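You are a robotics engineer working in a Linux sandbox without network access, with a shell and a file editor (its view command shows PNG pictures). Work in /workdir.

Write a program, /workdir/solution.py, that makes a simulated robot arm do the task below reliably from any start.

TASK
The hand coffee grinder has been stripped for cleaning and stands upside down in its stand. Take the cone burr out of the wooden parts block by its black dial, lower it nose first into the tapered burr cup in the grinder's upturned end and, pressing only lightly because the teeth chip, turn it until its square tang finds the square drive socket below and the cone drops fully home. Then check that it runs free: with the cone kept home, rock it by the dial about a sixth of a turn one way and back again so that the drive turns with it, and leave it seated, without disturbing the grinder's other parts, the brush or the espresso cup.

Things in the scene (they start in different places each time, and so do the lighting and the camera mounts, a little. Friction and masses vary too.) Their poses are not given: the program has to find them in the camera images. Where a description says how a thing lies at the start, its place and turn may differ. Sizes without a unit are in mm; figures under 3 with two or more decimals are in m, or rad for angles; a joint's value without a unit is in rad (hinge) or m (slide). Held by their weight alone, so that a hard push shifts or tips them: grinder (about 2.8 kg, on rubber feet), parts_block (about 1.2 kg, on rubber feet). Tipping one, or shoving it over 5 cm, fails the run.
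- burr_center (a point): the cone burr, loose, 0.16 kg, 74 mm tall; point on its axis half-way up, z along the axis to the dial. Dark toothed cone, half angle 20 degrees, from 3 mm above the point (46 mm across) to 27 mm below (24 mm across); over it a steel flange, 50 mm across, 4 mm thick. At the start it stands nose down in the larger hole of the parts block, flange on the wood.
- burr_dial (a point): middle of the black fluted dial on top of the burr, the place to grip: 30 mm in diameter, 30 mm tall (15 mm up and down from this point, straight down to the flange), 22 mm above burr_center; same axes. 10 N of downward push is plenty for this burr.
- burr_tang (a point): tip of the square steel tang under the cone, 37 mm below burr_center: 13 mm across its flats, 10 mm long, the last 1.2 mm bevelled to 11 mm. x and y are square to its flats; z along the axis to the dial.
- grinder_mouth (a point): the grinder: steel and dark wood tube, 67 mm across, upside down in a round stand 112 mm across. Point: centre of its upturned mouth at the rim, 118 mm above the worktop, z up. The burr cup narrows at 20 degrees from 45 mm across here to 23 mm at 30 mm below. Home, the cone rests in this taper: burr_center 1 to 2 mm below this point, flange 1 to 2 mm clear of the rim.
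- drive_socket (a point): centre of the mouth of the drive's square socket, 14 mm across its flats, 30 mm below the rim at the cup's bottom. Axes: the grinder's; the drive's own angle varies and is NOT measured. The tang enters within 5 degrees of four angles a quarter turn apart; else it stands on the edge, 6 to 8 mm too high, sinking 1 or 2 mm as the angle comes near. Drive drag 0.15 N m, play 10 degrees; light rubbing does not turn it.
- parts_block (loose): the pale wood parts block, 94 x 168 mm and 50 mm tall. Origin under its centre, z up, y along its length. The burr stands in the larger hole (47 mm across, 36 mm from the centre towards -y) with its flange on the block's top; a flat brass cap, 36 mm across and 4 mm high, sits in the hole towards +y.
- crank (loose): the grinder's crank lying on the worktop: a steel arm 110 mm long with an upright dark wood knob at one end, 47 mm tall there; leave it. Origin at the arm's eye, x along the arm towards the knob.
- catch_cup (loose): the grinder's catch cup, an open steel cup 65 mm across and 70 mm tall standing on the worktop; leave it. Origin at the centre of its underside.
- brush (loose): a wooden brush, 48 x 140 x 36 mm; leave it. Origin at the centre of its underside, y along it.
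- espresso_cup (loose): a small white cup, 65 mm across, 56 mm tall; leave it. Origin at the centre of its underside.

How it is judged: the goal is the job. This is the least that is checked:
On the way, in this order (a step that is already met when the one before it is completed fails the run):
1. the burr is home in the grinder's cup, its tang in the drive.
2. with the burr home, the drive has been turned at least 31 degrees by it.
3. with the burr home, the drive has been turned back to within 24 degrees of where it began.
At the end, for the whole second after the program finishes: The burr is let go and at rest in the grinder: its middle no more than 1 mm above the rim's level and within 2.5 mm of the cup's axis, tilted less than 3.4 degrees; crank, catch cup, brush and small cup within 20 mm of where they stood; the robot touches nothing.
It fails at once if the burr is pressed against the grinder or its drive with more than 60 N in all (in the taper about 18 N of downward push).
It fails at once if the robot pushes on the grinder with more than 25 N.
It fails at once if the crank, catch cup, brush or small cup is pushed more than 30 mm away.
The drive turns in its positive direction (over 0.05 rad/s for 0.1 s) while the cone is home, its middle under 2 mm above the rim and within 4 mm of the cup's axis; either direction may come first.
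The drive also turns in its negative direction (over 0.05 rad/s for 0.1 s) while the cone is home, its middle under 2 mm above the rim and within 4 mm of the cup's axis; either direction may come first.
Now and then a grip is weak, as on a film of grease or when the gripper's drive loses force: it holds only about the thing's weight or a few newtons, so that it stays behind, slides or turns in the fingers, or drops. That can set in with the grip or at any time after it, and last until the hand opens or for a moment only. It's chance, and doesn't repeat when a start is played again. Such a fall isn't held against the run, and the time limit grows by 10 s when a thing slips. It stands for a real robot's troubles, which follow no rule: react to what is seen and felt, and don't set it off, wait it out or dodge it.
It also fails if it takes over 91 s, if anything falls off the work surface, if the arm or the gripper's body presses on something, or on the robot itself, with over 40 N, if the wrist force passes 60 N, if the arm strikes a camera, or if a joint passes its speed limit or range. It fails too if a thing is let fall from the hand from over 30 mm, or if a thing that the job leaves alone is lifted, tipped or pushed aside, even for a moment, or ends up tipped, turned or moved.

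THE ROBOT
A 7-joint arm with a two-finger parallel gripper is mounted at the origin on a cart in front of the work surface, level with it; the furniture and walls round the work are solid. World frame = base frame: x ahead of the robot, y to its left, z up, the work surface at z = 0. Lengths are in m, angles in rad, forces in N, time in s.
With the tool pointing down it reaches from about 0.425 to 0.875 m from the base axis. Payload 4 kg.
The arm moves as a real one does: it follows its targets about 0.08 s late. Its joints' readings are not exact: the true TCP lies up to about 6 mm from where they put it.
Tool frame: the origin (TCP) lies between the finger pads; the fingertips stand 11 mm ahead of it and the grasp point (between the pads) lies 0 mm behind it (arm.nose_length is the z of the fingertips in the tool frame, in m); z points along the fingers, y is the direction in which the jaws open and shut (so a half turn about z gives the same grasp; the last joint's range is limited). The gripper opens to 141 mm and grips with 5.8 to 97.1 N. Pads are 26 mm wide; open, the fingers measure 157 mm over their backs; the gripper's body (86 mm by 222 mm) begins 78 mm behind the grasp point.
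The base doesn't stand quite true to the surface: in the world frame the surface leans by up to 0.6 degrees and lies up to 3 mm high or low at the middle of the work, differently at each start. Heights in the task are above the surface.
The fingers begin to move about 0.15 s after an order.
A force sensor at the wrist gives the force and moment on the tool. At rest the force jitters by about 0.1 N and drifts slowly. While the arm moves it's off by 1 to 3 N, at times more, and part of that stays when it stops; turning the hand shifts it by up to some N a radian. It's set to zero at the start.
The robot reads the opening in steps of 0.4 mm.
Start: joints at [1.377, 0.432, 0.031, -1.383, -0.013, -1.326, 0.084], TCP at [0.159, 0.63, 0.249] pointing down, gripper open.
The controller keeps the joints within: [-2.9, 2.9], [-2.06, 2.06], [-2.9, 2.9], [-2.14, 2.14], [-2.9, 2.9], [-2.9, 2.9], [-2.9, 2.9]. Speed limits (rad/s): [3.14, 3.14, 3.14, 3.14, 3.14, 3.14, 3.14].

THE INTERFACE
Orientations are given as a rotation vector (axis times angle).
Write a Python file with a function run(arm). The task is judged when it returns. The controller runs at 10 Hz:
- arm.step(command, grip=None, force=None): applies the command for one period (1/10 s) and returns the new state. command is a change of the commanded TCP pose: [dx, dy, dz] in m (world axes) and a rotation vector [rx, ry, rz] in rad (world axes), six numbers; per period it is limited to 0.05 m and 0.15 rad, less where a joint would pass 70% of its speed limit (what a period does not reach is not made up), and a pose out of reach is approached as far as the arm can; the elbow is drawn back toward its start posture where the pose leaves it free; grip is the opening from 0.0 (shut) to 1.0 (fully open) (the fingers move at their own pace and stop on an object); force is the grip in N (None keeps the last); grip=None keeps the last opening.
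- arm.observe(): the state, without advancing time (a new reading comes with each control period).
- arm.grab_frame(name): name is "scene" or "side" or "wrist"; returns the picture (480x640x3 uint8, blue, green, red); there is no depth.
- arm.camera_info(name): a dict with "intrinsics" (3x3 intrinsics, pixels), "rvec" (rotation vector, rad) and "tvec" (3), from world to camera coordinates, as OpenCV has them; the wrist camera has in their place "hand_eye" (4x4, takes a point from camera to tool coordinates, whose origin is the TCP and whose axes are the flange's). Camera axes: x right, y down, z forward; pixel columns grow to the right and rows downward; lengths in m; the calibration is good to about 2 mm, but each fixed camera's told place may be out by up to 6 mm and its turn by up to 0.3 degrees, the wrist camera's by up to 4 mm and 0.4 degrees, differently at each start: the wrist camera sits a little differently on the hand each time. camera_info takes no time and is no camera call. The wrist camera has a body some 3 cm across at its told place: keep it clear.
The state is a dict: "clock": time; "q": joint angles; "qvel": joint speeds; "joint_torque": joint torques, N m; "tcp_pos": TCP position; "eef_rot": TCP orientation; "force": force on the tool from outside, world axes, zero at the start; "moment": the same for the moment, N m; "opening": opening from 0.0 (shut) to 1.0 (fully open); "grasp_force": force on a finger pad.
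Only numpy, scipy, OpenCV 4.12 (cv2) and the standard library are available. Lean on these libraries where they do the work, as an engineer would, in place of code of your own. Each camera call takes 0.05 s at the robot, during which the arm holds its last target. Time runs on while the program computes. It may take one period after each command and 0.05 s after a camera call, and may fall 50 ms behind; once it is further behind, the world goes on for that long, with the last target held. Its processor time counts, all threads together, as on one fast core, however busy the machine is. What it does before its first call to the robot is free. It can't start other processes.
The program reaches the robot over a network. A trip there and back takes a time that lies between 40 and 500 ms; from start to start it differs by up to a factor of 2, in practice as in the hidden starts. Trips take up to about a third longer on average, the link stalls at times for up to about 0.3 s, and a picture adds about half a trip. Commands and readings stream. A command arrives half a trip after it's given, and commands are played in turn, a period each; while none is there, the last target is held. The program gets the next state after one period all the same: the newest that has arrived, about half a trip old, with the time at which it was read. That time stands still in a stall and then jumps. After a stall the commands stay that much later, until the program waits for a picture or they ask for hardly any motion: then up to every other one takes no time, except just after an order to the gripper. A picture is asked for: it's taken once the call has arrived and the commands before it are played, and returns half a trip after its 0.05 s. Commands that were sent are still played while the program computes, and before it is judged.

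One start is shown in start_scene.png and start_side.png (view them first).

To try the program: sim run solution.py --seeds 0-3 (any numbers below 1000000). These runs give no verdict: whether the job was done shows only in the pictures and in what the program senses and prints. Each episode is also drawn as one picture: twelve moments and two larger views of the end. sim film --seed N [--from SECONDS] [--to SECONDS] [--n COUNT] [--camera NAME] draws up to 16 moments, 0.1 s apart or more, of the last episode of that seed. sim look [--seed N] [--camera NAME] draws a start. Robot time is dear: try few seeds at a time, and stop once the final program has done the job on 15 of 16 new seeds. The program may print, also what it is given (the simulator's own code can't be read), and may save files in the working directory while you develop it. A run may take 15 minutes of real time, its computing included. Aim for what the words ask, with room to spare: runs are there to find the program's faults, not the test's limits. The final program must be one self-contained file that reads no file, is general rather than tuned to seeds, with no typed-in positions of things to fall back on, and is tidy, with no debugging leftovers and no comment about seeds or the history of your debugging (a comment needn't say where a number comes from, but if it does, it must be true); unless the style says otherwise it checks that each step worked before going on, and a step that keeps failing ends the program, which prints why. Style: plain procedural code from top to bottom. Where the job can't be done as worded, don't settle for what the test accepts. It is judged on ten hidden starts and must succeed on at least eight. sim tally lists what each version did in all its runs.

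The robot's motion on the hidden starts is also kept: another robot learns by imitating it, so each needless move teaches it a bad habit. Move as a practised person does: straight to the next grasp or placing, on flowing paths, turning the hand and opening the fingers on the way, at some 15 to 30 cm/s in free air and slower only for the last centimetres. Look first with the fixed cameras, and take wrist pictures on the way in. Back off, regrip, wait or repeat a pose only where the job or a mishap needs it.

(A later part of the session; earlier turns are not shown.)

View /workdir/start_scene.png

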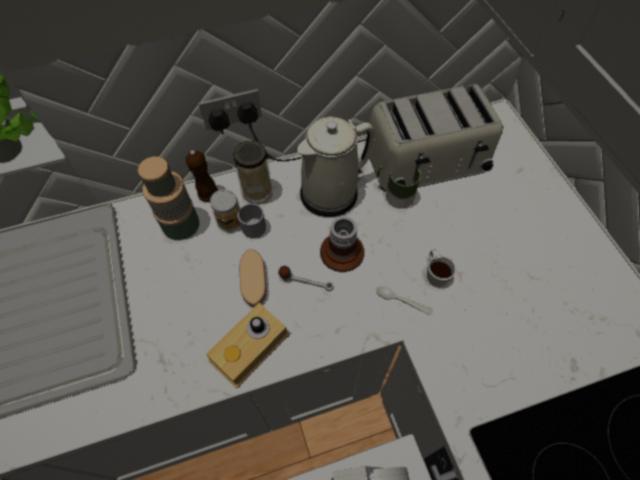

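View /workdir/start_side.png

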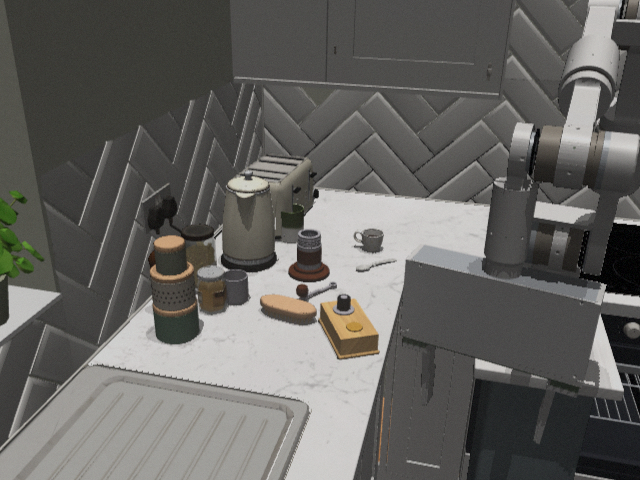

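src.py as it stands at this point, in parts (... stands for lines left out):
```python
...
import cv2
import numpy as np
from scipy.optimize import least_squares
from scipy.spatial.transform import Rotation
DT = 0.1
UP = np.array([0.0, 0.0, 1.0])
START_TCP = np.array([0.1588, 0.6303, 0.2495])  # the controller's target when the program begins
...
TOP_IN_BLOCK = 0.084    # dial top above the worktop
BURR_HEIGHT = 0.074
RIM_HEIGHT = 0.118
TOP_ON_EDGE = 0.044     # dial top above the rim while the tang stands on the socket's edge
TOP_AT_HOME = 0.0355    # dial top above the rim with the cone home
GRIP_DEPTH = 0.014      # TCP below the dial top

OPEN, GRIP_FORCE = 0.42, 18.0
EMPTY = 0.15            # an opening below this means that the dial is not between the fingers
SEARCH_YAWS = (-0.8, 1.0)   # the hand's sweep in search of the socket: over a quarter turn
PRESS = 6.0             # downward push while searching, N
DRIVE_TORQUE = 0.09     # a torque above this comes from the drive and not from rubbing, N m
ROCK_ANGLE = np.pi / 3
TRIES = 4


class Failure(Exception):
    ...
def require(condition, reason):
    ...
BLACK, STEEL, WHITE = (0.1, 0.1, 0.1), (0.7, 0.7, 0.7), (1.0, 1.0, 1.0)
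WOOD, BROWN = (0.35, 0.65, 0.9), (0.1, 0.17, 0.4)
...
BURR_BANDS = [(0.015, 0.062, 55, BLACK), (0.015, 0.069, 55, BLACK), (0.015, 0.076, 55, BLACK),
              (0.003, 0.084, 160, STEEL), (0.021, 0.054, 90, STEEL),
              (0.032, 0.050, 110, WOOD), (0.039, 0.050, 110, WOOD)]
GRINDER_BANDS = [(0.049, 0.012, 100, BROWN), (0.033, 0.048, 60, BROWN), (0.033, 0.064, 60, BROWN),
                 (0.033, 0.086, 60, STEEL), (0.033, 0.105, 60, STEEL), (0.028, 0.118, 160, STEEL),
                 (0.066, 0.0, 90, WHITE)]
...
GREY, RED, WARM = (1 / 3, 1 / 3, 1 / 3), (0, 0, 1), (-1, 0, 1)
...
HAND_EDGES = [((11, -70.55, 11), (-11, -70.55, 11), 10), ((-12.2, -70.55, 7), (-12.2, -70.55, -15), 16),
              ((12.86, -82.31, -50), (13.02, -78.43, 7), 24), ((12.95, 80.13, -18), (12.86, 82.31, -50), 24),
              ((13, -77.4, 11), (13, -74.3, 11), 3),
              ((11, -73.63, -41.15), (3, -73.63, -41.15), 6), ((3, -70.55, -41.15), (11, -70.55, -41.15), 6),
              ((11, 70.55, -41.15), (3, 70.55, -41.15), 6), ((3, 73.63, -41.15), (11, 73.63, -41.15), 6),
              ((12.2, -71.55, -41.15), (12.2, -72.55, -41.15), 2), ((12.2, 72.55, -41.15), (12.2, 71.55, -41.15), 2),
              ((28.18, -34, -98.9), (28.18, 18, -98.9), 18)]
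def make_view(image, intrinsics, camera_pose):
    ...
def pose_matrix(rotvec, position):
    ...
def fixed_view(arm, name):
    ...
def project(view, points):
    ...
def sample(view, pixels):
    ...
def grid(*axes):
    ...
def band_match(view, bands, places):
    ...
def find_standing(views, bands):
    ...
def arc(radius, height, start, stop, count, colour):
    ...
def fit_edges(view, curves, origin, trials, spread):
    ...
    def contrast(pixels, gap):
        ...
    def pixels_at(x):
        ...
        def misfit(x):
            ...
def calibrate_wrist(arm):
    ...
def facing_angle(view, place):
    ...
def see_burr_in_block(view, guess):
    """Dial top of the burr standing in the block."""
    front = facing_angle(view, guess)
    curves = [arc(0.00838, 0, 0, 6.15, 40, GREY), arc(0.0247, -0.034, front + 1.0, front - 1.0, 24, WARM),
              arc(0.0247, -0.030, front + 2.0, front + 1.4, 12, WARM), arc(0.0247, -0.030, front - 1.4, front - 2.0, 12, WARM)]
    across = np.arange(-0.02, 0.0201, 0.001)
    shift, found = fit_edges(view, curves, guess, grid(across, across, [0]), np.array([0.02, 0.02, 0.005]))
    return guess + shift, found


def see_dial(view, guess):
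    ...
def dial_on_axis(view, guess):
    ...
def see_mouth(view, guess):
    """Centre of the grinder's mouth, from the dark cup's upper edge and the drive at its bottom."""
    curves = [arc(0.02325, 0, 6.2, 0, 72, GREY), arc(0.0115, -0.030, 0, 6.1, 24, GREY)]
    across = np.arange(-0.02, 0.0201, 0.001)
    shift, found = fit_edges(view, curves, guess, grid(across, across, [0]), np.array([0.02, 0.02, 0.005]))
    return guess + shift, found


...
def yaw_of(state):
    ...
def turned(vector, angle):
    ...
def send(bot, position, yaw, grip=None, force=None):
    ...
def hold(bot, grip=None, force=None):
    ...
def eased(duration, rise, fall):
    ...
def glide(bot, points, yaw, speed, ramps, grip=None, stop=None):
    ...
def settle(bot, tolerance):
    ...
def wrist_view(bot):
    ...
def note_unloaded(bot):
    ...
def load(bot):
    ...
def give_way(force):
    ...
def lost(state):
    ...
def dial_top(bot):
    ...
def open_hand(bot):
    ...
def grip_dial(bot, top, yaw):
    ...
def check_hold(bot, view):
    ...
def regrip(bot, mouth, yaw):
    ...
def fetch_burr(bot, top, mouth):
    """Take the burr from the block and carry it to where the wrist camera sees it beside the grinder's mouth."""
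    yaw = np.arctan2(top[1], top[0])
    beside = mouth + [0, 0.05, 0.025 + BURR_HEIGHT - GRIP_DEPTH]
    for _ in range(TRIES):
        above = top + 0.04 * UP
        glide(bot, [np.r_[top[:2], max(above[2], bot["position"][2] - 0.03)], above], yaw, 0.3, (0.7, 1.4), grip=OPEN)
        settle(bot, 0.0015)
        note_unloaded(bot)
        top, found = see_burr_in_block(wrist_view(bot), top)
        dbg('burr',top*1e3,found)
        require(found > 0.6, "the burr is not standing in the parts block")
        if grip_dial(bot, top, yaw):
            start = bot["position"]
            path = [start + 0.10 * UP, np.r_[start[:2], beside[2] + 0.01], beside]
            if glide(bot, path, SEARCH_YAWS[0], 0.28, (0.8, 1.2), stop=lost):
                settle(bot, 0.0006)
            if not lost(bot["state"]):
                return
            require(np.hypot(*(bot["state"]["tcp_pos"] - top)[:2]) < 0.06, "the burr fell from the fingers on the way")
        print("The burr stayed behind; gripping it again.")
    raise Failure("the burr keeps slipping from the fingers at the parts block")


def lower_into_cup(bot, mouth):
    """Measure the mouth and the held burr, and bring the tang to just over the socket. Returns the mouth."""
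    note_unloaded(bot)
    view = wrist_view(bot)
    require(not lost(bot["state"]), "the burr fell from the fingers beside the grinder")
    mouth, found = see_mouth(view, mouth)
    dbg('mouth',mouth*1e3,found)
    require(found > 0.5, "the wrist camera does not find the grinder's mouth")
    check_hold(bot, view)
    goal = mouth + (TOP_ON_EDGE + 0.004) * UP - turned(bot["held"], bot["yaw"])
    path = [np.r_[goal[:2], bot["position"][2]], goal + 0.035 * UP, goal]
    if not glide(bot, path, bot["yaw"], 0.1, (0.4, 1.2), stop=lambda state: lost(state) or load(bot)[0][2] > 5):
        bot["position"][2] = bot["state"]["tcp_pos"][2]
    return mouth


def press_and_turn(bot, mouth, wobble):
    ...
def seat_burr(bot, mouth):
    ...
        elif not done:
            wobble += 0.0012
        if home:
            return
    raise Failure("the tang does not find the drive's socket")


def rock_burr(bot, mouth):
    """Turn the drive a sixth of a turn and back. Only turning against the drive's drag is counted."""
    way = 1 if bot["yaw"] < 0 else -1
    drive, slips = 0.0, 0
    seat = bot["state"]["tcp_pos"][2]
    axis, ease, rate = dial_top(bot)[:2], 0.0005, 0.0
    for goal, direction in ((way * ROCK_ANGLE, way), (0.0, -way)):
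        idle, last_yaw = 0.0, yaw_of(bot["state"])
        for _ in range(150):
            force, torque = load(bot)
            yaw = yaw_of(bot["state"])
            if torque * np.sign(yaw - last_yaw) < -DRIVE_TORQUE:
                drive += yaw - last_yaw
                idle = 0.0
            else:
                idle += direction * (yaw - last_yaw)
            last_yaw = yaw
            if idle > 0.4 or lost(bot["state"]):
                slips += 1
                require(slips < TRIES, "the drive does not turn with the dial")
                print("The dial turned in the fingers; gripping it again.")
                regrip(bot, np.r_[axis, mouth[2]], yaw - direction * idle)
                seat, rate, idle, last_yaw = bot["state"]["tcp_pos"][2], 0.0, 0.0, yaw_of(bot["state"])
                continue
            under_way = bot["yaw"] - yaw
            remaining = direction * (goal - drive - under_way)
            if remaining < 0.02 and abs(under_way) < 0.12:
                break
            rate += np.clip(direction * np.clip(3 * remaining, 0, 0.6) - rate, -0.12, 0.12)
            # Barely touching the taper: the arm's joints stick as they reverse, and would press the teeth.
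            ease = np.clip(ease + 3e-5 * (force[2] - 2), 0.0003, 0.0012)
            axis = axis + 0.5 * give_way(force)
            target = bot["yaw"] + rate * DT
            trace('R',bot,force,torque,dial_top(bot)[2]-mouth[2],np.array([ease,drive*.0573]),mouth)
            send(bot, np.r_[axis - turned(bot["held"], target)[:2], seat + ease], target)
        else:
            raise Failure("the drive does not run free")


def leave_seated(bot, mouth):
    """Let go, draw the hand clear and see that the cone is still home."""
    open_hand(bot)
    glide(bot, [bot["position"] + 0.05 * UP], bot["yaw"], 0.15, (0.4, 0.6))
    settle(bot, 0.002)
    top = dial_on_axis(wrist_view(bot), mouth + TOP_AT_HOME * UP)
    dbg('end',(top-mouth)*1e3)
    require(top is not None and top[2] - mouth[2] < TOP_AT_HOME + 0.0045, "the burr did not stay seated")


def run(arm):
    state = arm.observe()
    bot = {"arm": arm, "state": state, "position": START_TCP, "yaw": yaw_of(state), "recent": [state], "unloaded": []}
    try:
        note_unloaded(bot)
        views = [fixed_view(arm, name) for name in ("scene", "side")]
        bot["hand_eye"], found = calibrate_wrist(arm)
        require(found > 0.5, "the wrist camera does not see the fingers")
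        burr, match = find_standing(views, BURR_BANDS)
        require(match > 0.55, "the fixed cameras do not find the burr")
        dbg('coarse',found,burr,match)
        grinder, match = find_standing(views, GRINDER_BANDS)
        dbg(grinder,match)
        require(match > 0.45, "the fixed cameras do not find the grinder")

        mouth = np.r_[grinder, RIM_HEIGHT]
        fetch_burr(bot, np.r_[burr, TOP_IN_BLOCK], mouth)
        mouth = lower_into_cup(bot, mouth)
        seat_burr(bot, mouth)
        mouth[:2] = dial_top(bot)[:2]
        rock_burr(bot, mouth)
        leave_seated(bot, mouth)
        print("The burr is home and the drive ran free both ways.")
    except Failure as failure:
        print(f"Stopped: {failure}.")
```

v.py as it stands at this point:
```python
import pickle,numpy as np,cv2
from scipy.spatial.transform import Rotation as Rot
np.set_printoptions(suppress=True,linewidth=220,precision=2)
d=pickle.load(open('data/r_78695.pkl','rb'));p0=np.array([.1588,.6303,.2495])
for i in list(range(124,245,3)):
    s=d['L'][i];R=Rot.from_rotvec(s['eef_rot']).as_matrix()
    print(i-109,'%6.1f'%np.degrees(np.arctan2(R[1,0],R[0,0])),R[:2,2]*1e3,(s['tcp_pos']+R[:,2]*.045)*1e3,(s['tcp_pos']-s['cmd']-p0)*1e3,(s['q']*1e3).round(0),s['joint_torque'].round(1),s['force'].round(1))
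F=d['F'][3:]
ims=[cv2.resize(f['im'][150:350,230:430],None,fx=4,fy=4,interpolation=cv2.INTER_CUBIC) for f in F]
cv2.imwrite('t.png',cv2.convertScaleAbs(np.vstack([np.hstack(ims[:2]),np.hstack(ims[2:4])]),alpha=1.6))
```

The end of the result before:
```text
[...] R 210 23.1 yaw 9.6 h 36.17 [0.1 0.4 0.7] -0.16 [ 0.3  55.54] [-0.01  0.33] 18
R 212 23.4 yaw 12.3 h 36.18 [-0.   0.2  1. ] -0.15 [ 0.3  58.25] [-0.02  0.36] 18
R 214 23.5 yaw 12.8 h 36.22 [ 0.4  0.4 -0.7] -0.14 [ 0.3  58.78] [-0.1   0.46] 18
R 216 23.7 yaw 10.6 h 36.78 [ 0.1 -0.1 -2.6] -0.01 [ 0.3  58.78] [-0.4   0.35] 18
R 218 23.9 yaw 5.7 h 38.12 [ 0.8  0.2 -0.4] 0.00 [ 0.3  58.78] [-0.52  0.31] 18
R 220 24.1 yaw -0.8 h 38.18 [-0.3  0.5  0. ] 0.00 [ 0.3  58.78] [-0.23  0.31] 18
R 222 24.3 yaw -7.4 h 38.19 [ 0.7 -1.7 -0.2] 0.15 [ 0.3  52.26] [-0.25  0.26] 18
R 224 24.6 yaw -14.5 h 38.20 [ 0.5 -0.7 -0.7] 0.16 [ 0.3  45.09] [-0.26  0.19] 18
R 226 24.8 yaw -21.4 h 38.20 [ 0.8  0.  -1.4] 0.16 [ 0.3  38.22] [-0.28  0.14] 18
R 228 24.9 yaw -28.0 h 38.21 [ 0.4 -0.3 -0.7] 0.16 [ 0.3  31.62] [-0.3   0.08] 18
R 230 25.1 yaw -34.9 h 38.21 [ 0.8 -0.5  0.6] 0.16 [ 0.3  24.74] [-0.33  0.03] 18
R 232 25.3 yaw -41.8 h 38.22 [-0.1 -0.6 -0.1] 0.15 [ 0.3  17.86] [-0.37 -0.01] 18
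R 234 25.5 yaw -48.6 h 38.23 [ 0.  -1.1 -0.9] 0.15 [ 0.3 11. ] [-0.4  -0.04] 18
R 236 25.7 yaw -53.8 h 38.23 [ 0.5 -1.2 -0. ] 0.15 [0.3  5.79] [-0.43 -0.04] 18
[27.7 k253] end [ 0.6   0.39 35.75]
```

```bash
cd /workdir; cat > jq.py <<'E'
import pickle,numpy as np,sys
from scipy.spatial.transform import Rotation as Rot
np.set_printoptions(suppress=True,linewidth=220,precision=2)
d=pickle.load(open('data/r_%s.pkl'%sys.argv[1],'rb'));p0=np.array([.1588,.6303,.2495])
for i in range(int(sys.argv[2]),min(len(d['L']),int(sys.argv[3])),int(sys.argv[4])):
    s=d['L'][i];R=Rot.from_rotvec(s['eef_rot']).as_matrix()
    print(i,'%6.1f'%np.degrees(np.arctan2(R[1,0],R[0,0])),(R[:2,2]*1e3).round(1),'%.2f'%(s['tcp_pos'][2]*1e3),((s['tcp_pos']-s['cmd']-p0)*1e3).round(1),(s['q'][:6]*1e3).round(1),s['joint_torque'][:6].round(1),s['force'][2].round(1))
E
python jq.py 87332 170 252 2;python jq.py 60995 200 250 1
```

```text
170  -45.9 [ 0.1 -0.1] 135.06 [ 0.  -0.   0.5] [    1.3   485.7   -38.  -1583.4    20.1 -1072.8] [ -1.8 -44.1   0.2  10.7  -1.6   0.9] 0.6
172  -45.9 [ 0.1 -0.1] 134.69 [ 0.  -0.   0.5] [   -0.5   485.6   -35.5 -1584.3    18.8 -1072. ] [ -1.8 -43.8   0.2  10.7  -1.6   0.9] 0.9
174  -45.9 [ 0.1 -0.1] 134.31 [ 0.  -0.   0.5] [   -2.    485.5   -33.3 -1585.1    17.6 -1071.2] [ -1.8 -43.8   0.3  10.6  -1.6   0.9] 0.9
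176  -45.9 [ 0.1 -0.1] 133.95 [ 0.  -0.   0.5] [   -3.6   485.4   -31.1 -1585.9    16.4 -1070.4] [ -1.8 -43.7   0.3  10.6  -1.5   1. ] 1.2
178  -45.9 [ 0. -0.] 133.66 [0.  0.  0.5] [   -5.    485.3   -29.  -1586.7    15.4 -1069.8] [ -1.9 -43.3   0.3  10.4  -1.5   1. ] 1.9
180  -45.9 [ 0.  -0.2] 133.44 [0.  0.1 0.4] [   -6.1   485.2   -27.2 -1587.3    14.3 -1069.3] [ -1.9 -42.7   0.4  10.3  -1.5   1.1] 2.6
182  -45.9 [ 0.  -0.2] 133.27 [0.  0.1 0.3] [   -7.3   485.    -25.4 -1587.9    13.3 -1068.9] [ -1.9 -42.3   0.4  10.2  -1.4   1.2] 3.3
184  -45.9 [ 0.  -0.2] 133.15 [0.  0.2 0.3] [   -8.2   484.8   -23.9 -1588.3    12.5 -1068.6] [ -1.9 -41.9   0.5  10.1  -1.4   1.3] 3.8
186  -45.9 [ 0.  -0.2] 133.06 [0.  0.2 0.2] [   -9.3   484.6   -22.4 -1588.7    11.7 -1068.4] [ -1.9 -41.6   0.5  10.   -1.4   1.4] 4.3
188  -45.9 [ 0.  -0.1] 133.01 [ 0.   0.  -0.5] [  -10.3   484.4   -21.  -1589.     11.  -1068.2] [ -1.9 -41.2   0.6   9.9  -1.3   1.5] 4.8
190  -45.9 [0.1 0.1] 133.06 [ 0.   0.  -0.6] [  -11.7   484.    -19.1 -1589.4    10.2 -1068.2] [ -1.8 -43.5   0.6  11.   -1.4   0.4] 1.8
192  -44.3 [0.  0.4] 133.10 [-0.   0.  -0.6] [  -16.9   482.7   -12.  -1590.7     6.8 -1068.2] [ -1.7 -44.4   0.6  11.5  -1.7   0.1] 0.5
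194  -40.0 [-0.1  0.5] 133.14 [-0.  -0.  -0.6] [  -28.4   479.8     4.3 -1593.9    -1.7 -1068.1] [ -1.7 -45.2   0.6  11.6  -1.7   0.1] -0.8
196  -33.2 [-0.4  0.7] 133.13 [-0.1 -0.  -0.5] [  -46.    475.8    28.8 -1598.6   -14.3 -1067.9] [ -1.7 -45.3   0.6  11.3  -1.8   0.3] -1.0
198  -26.6 [-0.6  0.8] 133.13 [-0.1  0.  -0.4] [  -61.4   472.3    50.6 -1602.9   -25.3 -1067.7] [ -1.7 -45.3   0.7  11.2  -1.8   0.6] -1.8
200  -19.7 [-0.4  0.8] 133.11 [ 0.   0.  -0.3] [  -76.4   469.1    71.5 -1607.2   -35.9 -1067.1] [ -1.8 -44.9   0.8  11.1  -1.8   0.7] -1.2
202  -12.8 [-0.3  0.9] 133.09 [ 0.   0.1 -0.2] [  -90.3   466.2    90.9 -1611.2   -45.6 -1066.7] [ -1.8 -44.6   0.9  11.   -1.8   0.7] -0.6
204   -6.0 [-0.3  1. ] 133.09 [ 0.1  0.2 -0.3] [ -103.2   463.6   108.8 -1614.8   -54.4 -1066.5] [ -1.8 -44.4   1.   10.9  -1.8   0.7] -0.1
206    0.9 [-0.3  1. ] 133.09 [ 0.1  0.2 -0.3] [ -115.1   461.3   125.4 -1618.2   -62.5 -1066.3] [ -1.9 -44.3   1.1  10.9  -1.8   0.6] -0.4
208    7.5 [-0.3  1.1] 133.09 [ 0.   0.3 -0.3] [ -125.2   459.4   139.3 -1621.1   -69.2 -1066.3] [ -1.8 -44.3   1.1  10.9  -1.9   0.7] -1.2
210   11.4 [-0.3  1. ] 133.09 [ 0.   0.4 -0.3] [ -127.5   458.9   142.7 -1621.8   -70.9 -1066.3] [ -0.3 -44.3   0.2  11.   -1.8   0.7] -1.0
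212   12.9 [-0.1 -0.4] 133.12 [-0.   0.4 -0.2] [ -124.4   459.    139.5 -1621.9   -70.9 -1065.8] [  1.7 -41.4  -3.1  13.   -0.5   0.7] -2.2
214   12.1 [ 2.7 -0.6] 133.15 [-0.2  0.4 -0.2] [ -113.8   459.    124.8 -1621.9   -63.9 -1061.9] [  1.7 -32.5  -3.2  18.8  -0.6  -0.1] -2.9
216    8.5 [ 3.2 -1. ] 134.84 [-0.2  0.4  1.5] [  -97.2   460.2   102.2 -1616.2   -53.  -1064.7] [  1.7 -25.2  -3.2  18.   -0.3  -0.6] -1.7
218    2.8 [ 2.3 -1.2] 135.07 [-0.5  0.3  1.7] [  -76.9   464.2    74.  -1610.1   -39.1 -1066.4] [  1.8 -25.6  -3.3  18.1  -0.3  -0.7] -2.2
220   -3.9 [ 3.  -1.2] 135.10 [-0.2  0.3  1.8] [  -54.4   469.1    42.8 -1603.6   -23.4 -1066.3] [  1.7 -25.7  -3.7  18.2  -0.2  -0.7] -1.7
222  -11.1 [ 3.  -1.4] 135.11 [-0.2  0.3  1.8] [  -33.6   474.     13.6 -1597.7    -8.6 -1066.9] [  1.8 -25.8  -3.9  18.2  -0.2  -0.6] -1.5
224  -17.7 [ 2.9 -1.4] 135.11 [-0.2  0.2  1.8] [  -15.9   478.5   -11.4 -1592.5     4.5 -1067.7] [  1.8 -25.8  -4.1  18.1  -0.1  -0.6] -2.5
226  -24.8 [ 2.9 -1.3] 135.12 [-0.3  0.1  1.8] [    1.8   483.1   -36.7 -1587.4    18.1 -1068.5] [  1.9 -25.9  -4.3  18.1  -0.2  -0.6] -1.4
228  -31.4 [ 2.8 -1.2] 135.12 [-0.3  0.1  1.8] [   16.8   487.3   -58.4 -1582.9    29.9 -1069.4] [  1.9 -25.9  -4.5  18.1  -0.1  -0.6] -1.6
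230  -38.3 [ 2.7 -1.2] 135.13 [-0.3  0.   1.8] [   31.4   491.6   -79.6 -1578.6    41.6 -1070.4] [  1.9 -26.   -4.7  18.1  -0.1  -0.6] -1.3
232  -45.5 [ 2.6 -1.1] 135.14 [-0.3  0.   1.8] [   45.5   495.8  -100.1 -1574.4    53.1 -1071.4] [  1.9 -26.   -4.8  18.1  -0.1  -0.6] -1.8
234  -51.6 [ 2.5 -1.1] 135.14 [-0.4 -0.   1.8] [   56.5   499.3  -116.2 -1571.1    62.1 -1072.4] [  1.8 -26.1  -4.9  18.   -0.1  -0.6] -1.7
236  -55.8 [ 2.1 -0.9] 135.12 [-0.4 -0.   1.8] [   61.2   501.   -123.2 -1569.4    66.3 -1073.2] [  1.8 -25.5  -4.9  17.7  -0.1  -0.6] -0.7
238  -58.1 [ 1.  -0.8] 134.98 [-0.2 -0.2  1.6] [   61.    502.2  -123.4 -1567.9    66.6 -1074.6] [ -1.9 -23.6  -0.8  16.4  -0.4  -0.2] 3.4
240  -58.9 [ 0.7 -0.1] 134.78 [ 0.1 -0.5  1.4] [   56.7   502.1  -118.5 -1567.8    64.7 -1074.9] [ -1.7 -25.2   0.3  14.3  -1.    0.3] 7.3
242  -59.0 [-0.   0.8] 133.81 [ 0.7 -0.3  0.5] [   49.7   502.4  -108.6 -1568.1    60.3 -1074.4] [ -1.7 -31.6  -0.3  10.6  -1.5   0.7] -0.1
244  -58.9 [-2.   0.2] 132.27 [ 0.3 -0.1 -6.7] [   44.6   502.5  -100.4 -1570.9    55.1 -1073. ] [ -1.8 -41.3  -0.3  10.7  -1.5   0.7] 0.3
246  -58.9 [ 0.  -0.2] 134.59 [  0.3  -0.1 -29.7] [   40.1   497.7   -93.4 -1571.8    50.5 -1074.4] [ -1.8 -46.1  -0.3  17.7  -1.5  -0.7] -0.2
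248  -58.9 [-4.6  0.1] 156.49 [ -1.9  -0.1 -24.2] [   35.6   475.5   -87.1 -1550.7    44.1 -1121.9] [ -1.7 -43.7  -0.1  17.6  -1.5  -0.6] 1.2
250  -58.9 [ 0.3 -0.1] 178.22 [-0.2 -0.  -5.1] [   31.1   456.2   -80.3 -1526.     38.5 -1160.6] [ -1.8 -42.1   0.1  17.4  -1.5  -0.6] 0.8
200  -39.9 [-0.3 -0.7] 131.36 [-0.2 -0.4 -0.3] [ -269.1   455.6  -136.2 -1653.     68.5 -1037.7] [  1.1 -23.3  -5.5  17.2  -0.4  -0.4] 0.1
201  -43.3 [-0.3 -0.8] 131.36 [-0.2 -0.4 -0.2] [ -262.8   457.5  -144.9 -1651.3    73.1 -1038.1] [  1.1 -23.3  -5.6  17.2  -0.3  -0.4] 1.0
202  -46.8 [-0.3 -0.8] 131.37 [-0.2 -0.4 -0.2] [ -256.8   459.4  -153.2 -1649.5    77.6 -1038.6] [  1.1 -23.3  -5.7  17.2  -0.3  -0.4] 0.0
203  -50.2 [-0.4 -0.8] 131.37 [-0.2 -0.4 -0.2] [ -251.    461.3  -161.4 -1647.9    82.  -1039.1] [  1.2 -23.3  -5.7  17.2  -0.3  -0.3] 1.3
204  -53.6 [-0.4 -0.9] 131.37 [-0.2 -0.4 -0.2] [ -245.4   463.2  -169.2 -1646.3    86.3 -1039.5] [  1.2 -23.3  -5.7  17.1  -0.3  -0.3] 0.8
205  -56.9 [-0.5 -0.9] 131.37 [-0.2 -0.5 -0.2] [ -240.5   464.8  -176.1 -1644.9    90.  -1040. ] [  1.1 -23.4  -5.8  17.2  -0.3  -0.3] 1.1
206  -59.5 [-0.5 -1. ] 131.38 [-0.2 -0.5 -0.2] [ -237.3   465.9  -180.6 -1644.     92.4 -1040.2] [  1.1 -23.4  -5.8  17.1  -0.3  -0.3] 1.2
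207  -61.5 [-0.6 -1. ] 131.39 [-0.2 -0.5 -0.3] [ -236.    466.3  -182.3 -1643.6    93.3 -1040.4] [  1.1 -23.5  -5.8  17.1  -0.3  -0.3] 0.6
208  -62.9 [-0.6 -0.9] 131.39 [-0.2 -0.4 -0.3] [ -236.    466.3  -182.4 -1643.6    93.4 -1040.4] [ -2.  -25.6  -3.4  16.8  -0.4  -0.4] 0.8
209  -63.8 [-0.5 -0.6] 131.37 [-0.2 -0.5 -0.3] [ -236.8   466.3  -181.7 -1643.6    93.5 -1040.5] [ -2.7 -29.1  -1.   16.   -1.1  -0.4] 1.5
210  -64.4 [-1.1 -0.1] 131.28 [-0.2 -0.5 -0.4] [ -239.3   466.1  -178.3 -1643.4    91.9 -1041.3] [ -2.4 -33.5  -0.5  14.7  -1.3   0.1] 5.1
211  -64.6 [-2.4  0.1] 131.19 [-0.1 -0.5 -0.6] [ -242.7   465.9  -173.4 -1643.3    88.9 -1042.4] [ -2.6 -36.8  -0.2  13.2  -1.2   0.6] 10.4
212  -64.4 [-3.1  0.5] 131.22 [ 0.  -0.5 -0.9] [ -247.2   465.   -167.2 -1643.5    85.6 -1043.3] [ -2.4 -38.   -0.   11.6  -1.3   1. ] 7.9
213  -63.7 [-3.7  1.1] 131.25 [ 0.1 -0.5 -1.1] [ -253.6   463.5  -158.6 -1644.3    81.3 -1044.1] [ -2.2 -39.5   0.   11.2  -1.4   1.2] 6.0
214  -62.2 [-3.9  1.5] 131.25 [ 0.2 -0.5 -1.2] [ -261.6   461.1  -147.5 -1646.2    75.6 -1043.9] [ -2.  -40.3   0.1  11.3  -1.5   1.2] 4.6
215  -59.8 [-4.1  1.7] 131.26 [ 0.2 -0.5 -1.2] [ -271.1   458.3  -134.3 -1648.7    68.6 -1043.7] [ -2.  -41.    0.   11.1  -1.6   1.4] 3.1
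216  -56.8 [-4.5  1.9] 131.24 [ 0.2 -0.4 -1.2] [ -281.9   455.1  -119.1 -1651.5    60.6 -1043.4] [ -2.  -41.7  -0.1  10.8  -1.5   1.6] 1.6
217  -53.4 [-4.4  2. ] 131.24 [ 0.2 -0.4 -1.2] [ -293.3   451.8  -103.4 -1654.6    52.4 -1042.7] [ -1.9 -41.4   0.   10.8  -1.5   1.5] 2.2
218  -50.0 [-4.3  2.1] 131.22 [ 0.2 -0.4 -1.2] [ -304.5   448.6   -88.1 -1657.7    44.6 -1042. ] [ -1.9 -41.4   0.1  10.8  -1.6   1.5] 1.7
219  -46.7 [-4.1  2.4] 131.23 [ 0.3 -0.4 -1.2] [ -315.3   445.6   -73.4 -1660.6    37.4 -1041.4] [ -1.8 -41.3   0.3  10.7  -1.7   1.5] 2.7
220  -43.2 [-4.   2.5] 131.23 [ 0.3 -0.4 -1.2] [ -325.8   442.8   -59.2 -1663.5    30.4 -1040.9] [ -1.8 -41.2   0.3  10.7  -1.7   1.5] 2.1
221  -39.8 [-4.   2.5] 131.21 [ 0.3 -0.3 -1.2] [ -335.8   440.1   -45.6 -1666.2    23.5 -1040.4] [ -1.9 -41.2   0.4  10.7  -1.7   1.5] 1.8
222  -36.6 [-3.9  2.6] 131.21 [ 0.3 -0.3 -1.2] [ -344.7   437.9   -33.5 -1668.6    17.6 -1040. ] [ -1.9 -41.2   0.4  10.7  -1.8   1.5] 2.9
223  -33.2 [-3.9  2.7] 131.20 [ 0.3 -0.3 -1.2] [ -354.    435.5   -20.9 -1671.2    11.5 -1039.6] [ -1.9 -41.1   0.5  10.7  -1.8   1.4] 2.5
224  -29.8 [-3.8  2.8] 131.21 [ 0.3 -0.3 -1.2] [ -363.    433.3    -8.8 -1673.6     5.7 -1039.3] [ -1.9 -41.    0.6  10.7  -1.8   1.5] 1.6
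225  -26.0 [-3.8  2.8] 131.19 [ 0.4 -0.3 -1.2] [ -372.4   431.1     3.9 -1676.1    -0.4 -1038.9] [ -2.  -41.    0.6  10.7  -1.8   1.4] 2.0
226  -22.6 [-3.7  2.9] 131.19 [ 0.4 -0.3 -1.2] [ -380.8   429.2    15.  -1678.4    -5.7 -1038.6] [ -1.9 -40.9   0.7  10.7  -1.8   1.4] 2.3
227  -19.2 [-3.7  2.9] 131.18 [ 0.4 -0.2 -1.3] [ -388.8   427.4    25.8 -1680.5   -10.7 -1038.3] [ -2.  -40.9   0.7  10.7  -1.8   1.4] 1.3
228  -16.3 [-3.6  3.1] 131.20 [ 0.4 -0.2 -1.2] [ -395.3   425.9    34.5 -1682.2   -14.7 -1038.2] [ -2.1 -40.9   0.8  10.7  -1.9   1.4] 1.8
229  -13.4 [-3.6  3.1] 131.20 [ 0.4 -0.2 -1.2] [ -401.7   424.5    43.  -1683.9   -18.7 -1038. ] [ -2.  -40.8   0.8  10.7  -1.9   1.4] 1.7
230  -10.0 [-3.6  3.1] 131.18 [ 0.4 -0.2 -1.3] [ -408.8   423.     52.4 -1685.8   -23.1 -1037.8] [ -1.9 -40.8   0.8  10.7  -1.9   1.4] 1.4
231   -6.9 [-3.5  3.2] 131.18 [ 0.4 -0.2 -1.3] [ -414.9   421.8    60.4 -1687.4   -26.7 -1037.7] [ -1.9 -40.7   0.9  10.7  -1.9   1.4] 1.3
232   -4.7 [-3.5  3.2] 131.18 [ 0.5 -0.2 -1.3] [ -418.8   421.     65.6 -1688.4   -29.1 -1037.6] [ -1.9 -40.7   0.9  10.7  -1.9   1.4] 1.3
233   -2.6 [-3.3  3. ] 131.19 [ 0.5 -0.2 -1.3] [ -421.4   420.3    69.1 -1689.3   -30.7 -1037.2] [ -1.9 -41.1   0.9  10.7  -1.9   1.4] 1.8
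234   -1.2 [-2.2  2. ] 131.23 [ 0.4 -0.2 -1.2] [ -421.9   419.2    70.2 -1691.    -31.9 -1035.3] [ -1.8 -42.    0.9  11.   -1.9   1.1] -0.2
235   -0.3 [-1.   1.4] 131.27 [ 0.4 -0.2 -1.2] [ -421.9   418.3    70.3 -1692.3   -32.  -1033.6] [  0.4 -43.2  -0.2  11.2  -2.    0.7] -3.1
236    0.3 [-0.3  1.1] 131.31 [ 0.4 -0.1 -1.1] [ -421.8   417.8    70.2 -1693.    -32.1 -1032.6] [  1.9 -44.2  -3.   11.6  -1.7   0.6] -4.6
237    0.6 [-0.1  0.3] 131.34 [ 0.4 -0.1 -1.1] [ -420.1   417.7    68.5 -1693.2   -32.  -1032. ] [  1.7 -45.3  -3.6  12.2  -1.1   0.4] -6.5
238    0.9 [ 0.9 -1.9] 132.34 [ 0.5 -0.4 -0.1] [ -416.8   416.5    64.8 -1692.9   -32.2 -1031.8] [  1.3 -40.7  -3.6  13.   -0.2   0.1] -0.1
239    0.8 [ 0.7 -1.8] 132.42 [-0.  -0.5 -0. ] [ -414.1   416.4    60.8 -1692.9   -30.4 -1031.9] [  1.6 -40.1  -3.4  14.1  -0.3  -0.2] 0.3
240    0.7 [ 0.7 -1.4] 132.45 [-0.2 -0.2 -0.6] [ -411.8   416.4    57.7 -1692.9   -28.3 -1031.9] [  1.5 -38.   -3.5  15.4  -0.3  -0.5] 0.3
241    0.7 [ 0.7 -1. ] 132.49 [-0.5  0.1 -5.6] [ -409.3   416.4    54.5 -1692.9   -26.5 -1032. ] [  1.6 -35.6  -3.5  17.1  -0.3  -0.7] 0.3
242    0.7 [-1.1 -0.1] 133.05 [ -1.1   0.4 -16.4] [ -407.    416.5    51.3 -1691.5   -24.6 -1035.3] [  1.5 -38.9  -3.5  17.4  -0.3  -0.6] -0.2
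243    0.7 [-2.8  0.9] 135.48 [ -1.1   0.5 -27.9] [ -405.3   415.4    49.1 -1686.9   -23.1 -1042.8] [  1.6 -44.2  -3.6  18.   -0.3  -0.7] -1.3
244    0.7 [-2.6  0.9] 145.51 [ -0.8   0.4 -28.2] [ -403.8   406.5    47.  -1674.6   -21.3 -1063.8] [  1.6 -42.6  -3.6  17.8  -0.3  -0.6] -0.6
245    0.7 [-0.8  0.1] 159.34 [ -0.1   0.  -20.4] [ -402.8   394.     45.4 -1658.2   -19.9 -1090.6] [  1.5 -39.6  -3.4  17.   -0.3  -0.6] 0.7
246    0.7 [ 0.9 -0.7] 170.43 [  0.4  -0.2 -11.7] [ -401.8   384.3    44.  -1644.8   -18.7 -1111.8] [  1.5 -38.9  -3.4  16.9  -0.3  -0.6] -0.1
247    0.6 [ 1.  -0.6] 178.06 [ 0.3 -0.2 -4.4] [ -400.6   377.9    42.4 -1635.2   -17.5 -1127.6] [  1.6 -39.   -3.4  17.2  -0.3  -0.6] -0.1
248    0.6 [ 0.4 -0.3] 181.66 [ 0.1 -0.  -0.8] [ -399.1   375.2    40.4 -1630.3   -16.4 -1135.9] [  1.6 -39.4  -3.4  17.4  -0.3  -0.6] 0.2
249    0.6 [-0.1  0. ] 182.30 [-0.1  0.1 -0.1] [ -397.6   375.1    38.4 -1629.1   -15.5 -1137.9] [  1.6 -38.8  -3.5  17.8  -0.3  -0.6] -0.4
```

```bash
cd /workdir; python - <<'E'
s=open('src.py').read()
a=s.index('def rock_burr');b=s.index('def leave_seated')
s=s[:a]+'''def rock_burr(bot, mouth):
    """Turn the drive a sixth of a turn and back. Only turning against the drive's drag is counted.

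    The shoulder and elbow stick whenever the turn reverses, which sinks the hand at the end of a clockwise
    turn and lifts it at the end of an anticlockwise one. The height target leans against that in advance.
    """
    way = 1 if bot["yaw"] < 0 else -1
    drive, rate, slips = 0.0, 0.0, 0
    axis, seat, relief = mouth[:2], bot["state"]["tcp_pos"][2], 0.0012 if way > 0 else 0.0002
    last_yaw = yaw_of(bot["state"])
    for goal, direction in ((way * ROCK_ANGLE, way), (0.0, -way)):
        clearance, lean = (0.0003, -0.001) if direction > 0 else (0.0008, 0.0015)
        idle = 0.0
        for _ in range(150):
            force, torque = load(bot)
            yaw = yaw_of(bot["state"])
            if torque * np.sign(yaw - last_yaw) < -DRIVE_TORQUE:
                drive, idle = drive + yaw - last_yaw, 0.0
            else:
                idle += direction * (yaw - last_yaw)
            last_yaw = yaw
            if idle > 0.4 or lost(bot["state"]):
                slips += 1
                require(slips < TRIES, "the drive does not turn with the dial")
                print("The dial turned in the fingers; gripping it again.")
                regrip(bot, mouth, yaw - direction * idle)
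                seat, relief = bot["position"][2], 0.001
                rate, idle, last_yaw = 0.0, 0.0, yaw_of(bot["state"])
                continue
            under_way = bot["yaw"] - yaw
            remaining = direction * (goal - drive - under_way)
            if remaining < 0.02 and (direction == way or abs(under_way) < 0.12):
                break
            speed = min(0.6, np.sqrt(2.0 * max(0.0, remaining - 0.015)))
            rate += np.clip(direction * speed - rate, -0.14, 0.14)
            if remaining < 0.2 and abs(rate) < 0.35:
                relief, lean = relief + lean, 0.0
            relief += 0.08 * (seat + clearance - bot["state"]["tcp_pos"][2]) + 4e-5 * max(0.0, force[2] - 3)
            relief = np.clip(relief, -0.002, 0.0035)
            axis = axis + 0.5 * give_way(force)
            target = bot["yaw"] + rate * DT
            trace('R',bot,force,torque,dial_top(bot)[2]-mouth[2],np.array([relief,drive*.0573]),mouth)
            send(bot, np.r_[axis - turned(bot["held"], target)[:2], seat + relief], target)
        else:
            raise Failure("the drive does not run free")


'''+s[b:]
s=s.replace('''    beside = mouth + [0, 0.05, 0.025 + BURR_HEIGHT - GRIP_DEPTH]
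''','''    top_to_mouth = mouth - top  # the fixed cameras' error is much the same for both
''').replace('''            start = bot["position"]
''','''            start, mouth = bot["position"], top + top_to_mouth
            beside = mouth + [0, 0.05, 0.025 + BURR_HEIGHT - GRIP_DEPTH]
''').replace('''            if not lost(bot["state"]):
                return
''','''            if not lost(bot["state"]):
                return mouth
''').replace("        fetch_burr(bot, np.r_[burr, TOP_IN_BLOCK], mouth)","        mouth = fetch_burr(bot, np.r_[burr, TOP_IN_BLOCK], np.r_[grinder, RIM_HEIGHT])").replace("        mouth = np.r_[grinder, RIM_HEIGHT]\n","")
s=s.replace("np.arange(-0.02, 0.0201, 0.001)","np.arange(-0.024, 0.0241, 0.0012)").replace("PRESS = 6.0 ","PRESS = 5.5 ").replace("TOP_ON_EDGE + 0.004","TOP_ON_EDGE + 0.0035").replace("    dbg('mouth',mouth*1e3,found)","    dbg('mouth',mouth*1e3,found,(mouth-bot['position'])*1e3+[0,50,85])")
open('src.py','w').write(s)
import numpy as np,cv2,pickle
d=pickle.load(open('data/r_78695.pkl','rb'))
P=[]
for f in d['F'][:2]:
    i=f['info'];P.append(i['intrinsics']@np.c_[cv2.Rodrigues(i['rvec'])[0],i['tvec']])
for a,b in(((331,129),(248,175)),((152,167),(169,243)),((303,148),(247,196))):
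    X=cv2.triangulatePoints(P[0],P[1],np.array(a,float),np.array(b,float));print((X[:3]/X[3]).ravel())
E
cat src.py logwrap.py > dev.py; sim run dev.py --seeds 11-13
```

```text
[ 0.77339371 -0.23497997  0.22962924]
[0.82077586 0.17604283 0.21392229]
[ 0.75727493 -0.16209355  0.20048598]
seed 11: ran (27.32 s, 0.26 s of it while the program computed)
  peaks (forces smoothed over 0.04 s; joint_speed as a share of its limit): {'wrist_N': 13.45, 'joint_speed': 0.19}
  printed:
    [0.7 k0] coarse 0.93 [0.46 0.18] 0.87
    [0.8 k0] [ 0.55 -0.26] 0.85
    [4.2 k32] burr [451.16 166.52  76.  ] 0.99
    [9.6 k83] mouth [ 543.68 -259.73  109.62] 1.00 [-2.49  8.75 -0.38]
    [9.6 k83] hold 0.67 [ 0.03 -0.17 14.1 ] [-0.2   0.06 14.3 ]
    [19.7 k182] hold -0.03 [-0.2   0.06 14.3 ] [-0.21  0.22 14.29]
    [19.7 k182] seat True True [-0.03  0.67 36.83]
    [26.0 k243] end [ 0.51 -0.66 39.63]
    The burr is home and the drive ran free both ways.
    P dur 8.1 yaw -46..17 maxFz 8.0 maxlat 4.0 maxM 0.04 h 36.8..47.7 touch [44.5]
    R dur 4.6 yaw 17..28 maxFz 11.0 maxlat 5.3 maxM 0.26 h 36.8..42.1 touch [36.8]
    log 66106 q4 -1.98
seed 12: ran (28.75 s, 0.26 s of it while the program computed)
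  peaks (forces smoothed over 0.04 s; joint_speed as a share of its limit): {'wrist_N': 16.1, 'joint_speed': 0.27}
  printed:
    [1.1 k0] coarse 0.94 [0.54 0.17] 0.96
    [1.2 k0] [ 0.44 -0.02] 0.82
    [5.0 k35] burr [534.9  164.24  80.46] 1.00
    [9.9 k80] mouth [427.73 -19.37 113.04] 1.00 [-2.17  6.39 -1.41]
    [9.9 k80] hold 0.29 [ 0.58  0.1  15.89] [ 0.48  0.12 15.97]
    [20.8 k186] hold -0.01 [ 0.48  0.12 15.97] [ 0.48  0.15 15.97]
    [20.8 k186] seat True True [ 0.05  0.63 37.38]
    [27.4 k248] end [ 0.   -0.   37.94]
    The burr is home and the drive ran free both ways.
    P dur 8.8 yaw -46..8 maxFz 16.0 maxlat 2.4 maxM 0.06 h 37.4..48.8 touch [45.3]
    R dur 4.5 yaw 8..12 maxFz 7.9 maxlat 5.0 maxM 0.30 h 37.4..39.7 touch [37.4]
    log 80602 q4 -2.04
seed 13: ran (29.62 s, 0.23 s of it while the program computed)
  peaks (forces smoothed over 0.04 s; joint_speed as a share of its limit): {'wrist_N': 12.76, 'joint_speed': 0.25}
  printed:
    [0.8 k0] coarse 0.92 [0.48 0.17] 0.98
    [0.8 k0] [ 0.57 -0.29] 0.84
    [4.8 k37] burr [479.1  162.91  80.43] 0.97
    [10.7 k93] mouth [ 568.81 -287.6   112.77] 0.98 [-0.28  4.49 -1.65]
    [10.7 k93] hold 0.45 [ 0.23 -0.1  14.73] [ 0.07 -0.05 14.86]
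    [19.8 k182] hold 0.01 [ 0.07 -0.05 14.86] [ 0.07  0.   14.86]
    [19.8 k182] seat True True [-0.08  0.35 34.67]
    The dial turned in the fingers; gripping it again.
    The dial turned in the fingers; gripping it again.
    Stopped: the burr slipped from the fingers and is not upright in the cup.
    P dur 7.1 yaw -46..-23 maxFz 6.2 maxlat 2.6 maxM 0.04 h 34.7..48.1 touch [42.3]
    R dur 7.6 yaw -23..14 maxFz 8.4 maxlat 4.4 maxM 0.32 h 34.4..52.8 touch [34.7]
    log 70985 q4 -1.93
seed 11 drawn, picture: /workdir/pics/film_24_11.png
seed 12 drawn, picture: /workdir/pics/film_24_12.png
seed 13 drawn, picture: /workdir/pics/film_24_13.png
3 run
```

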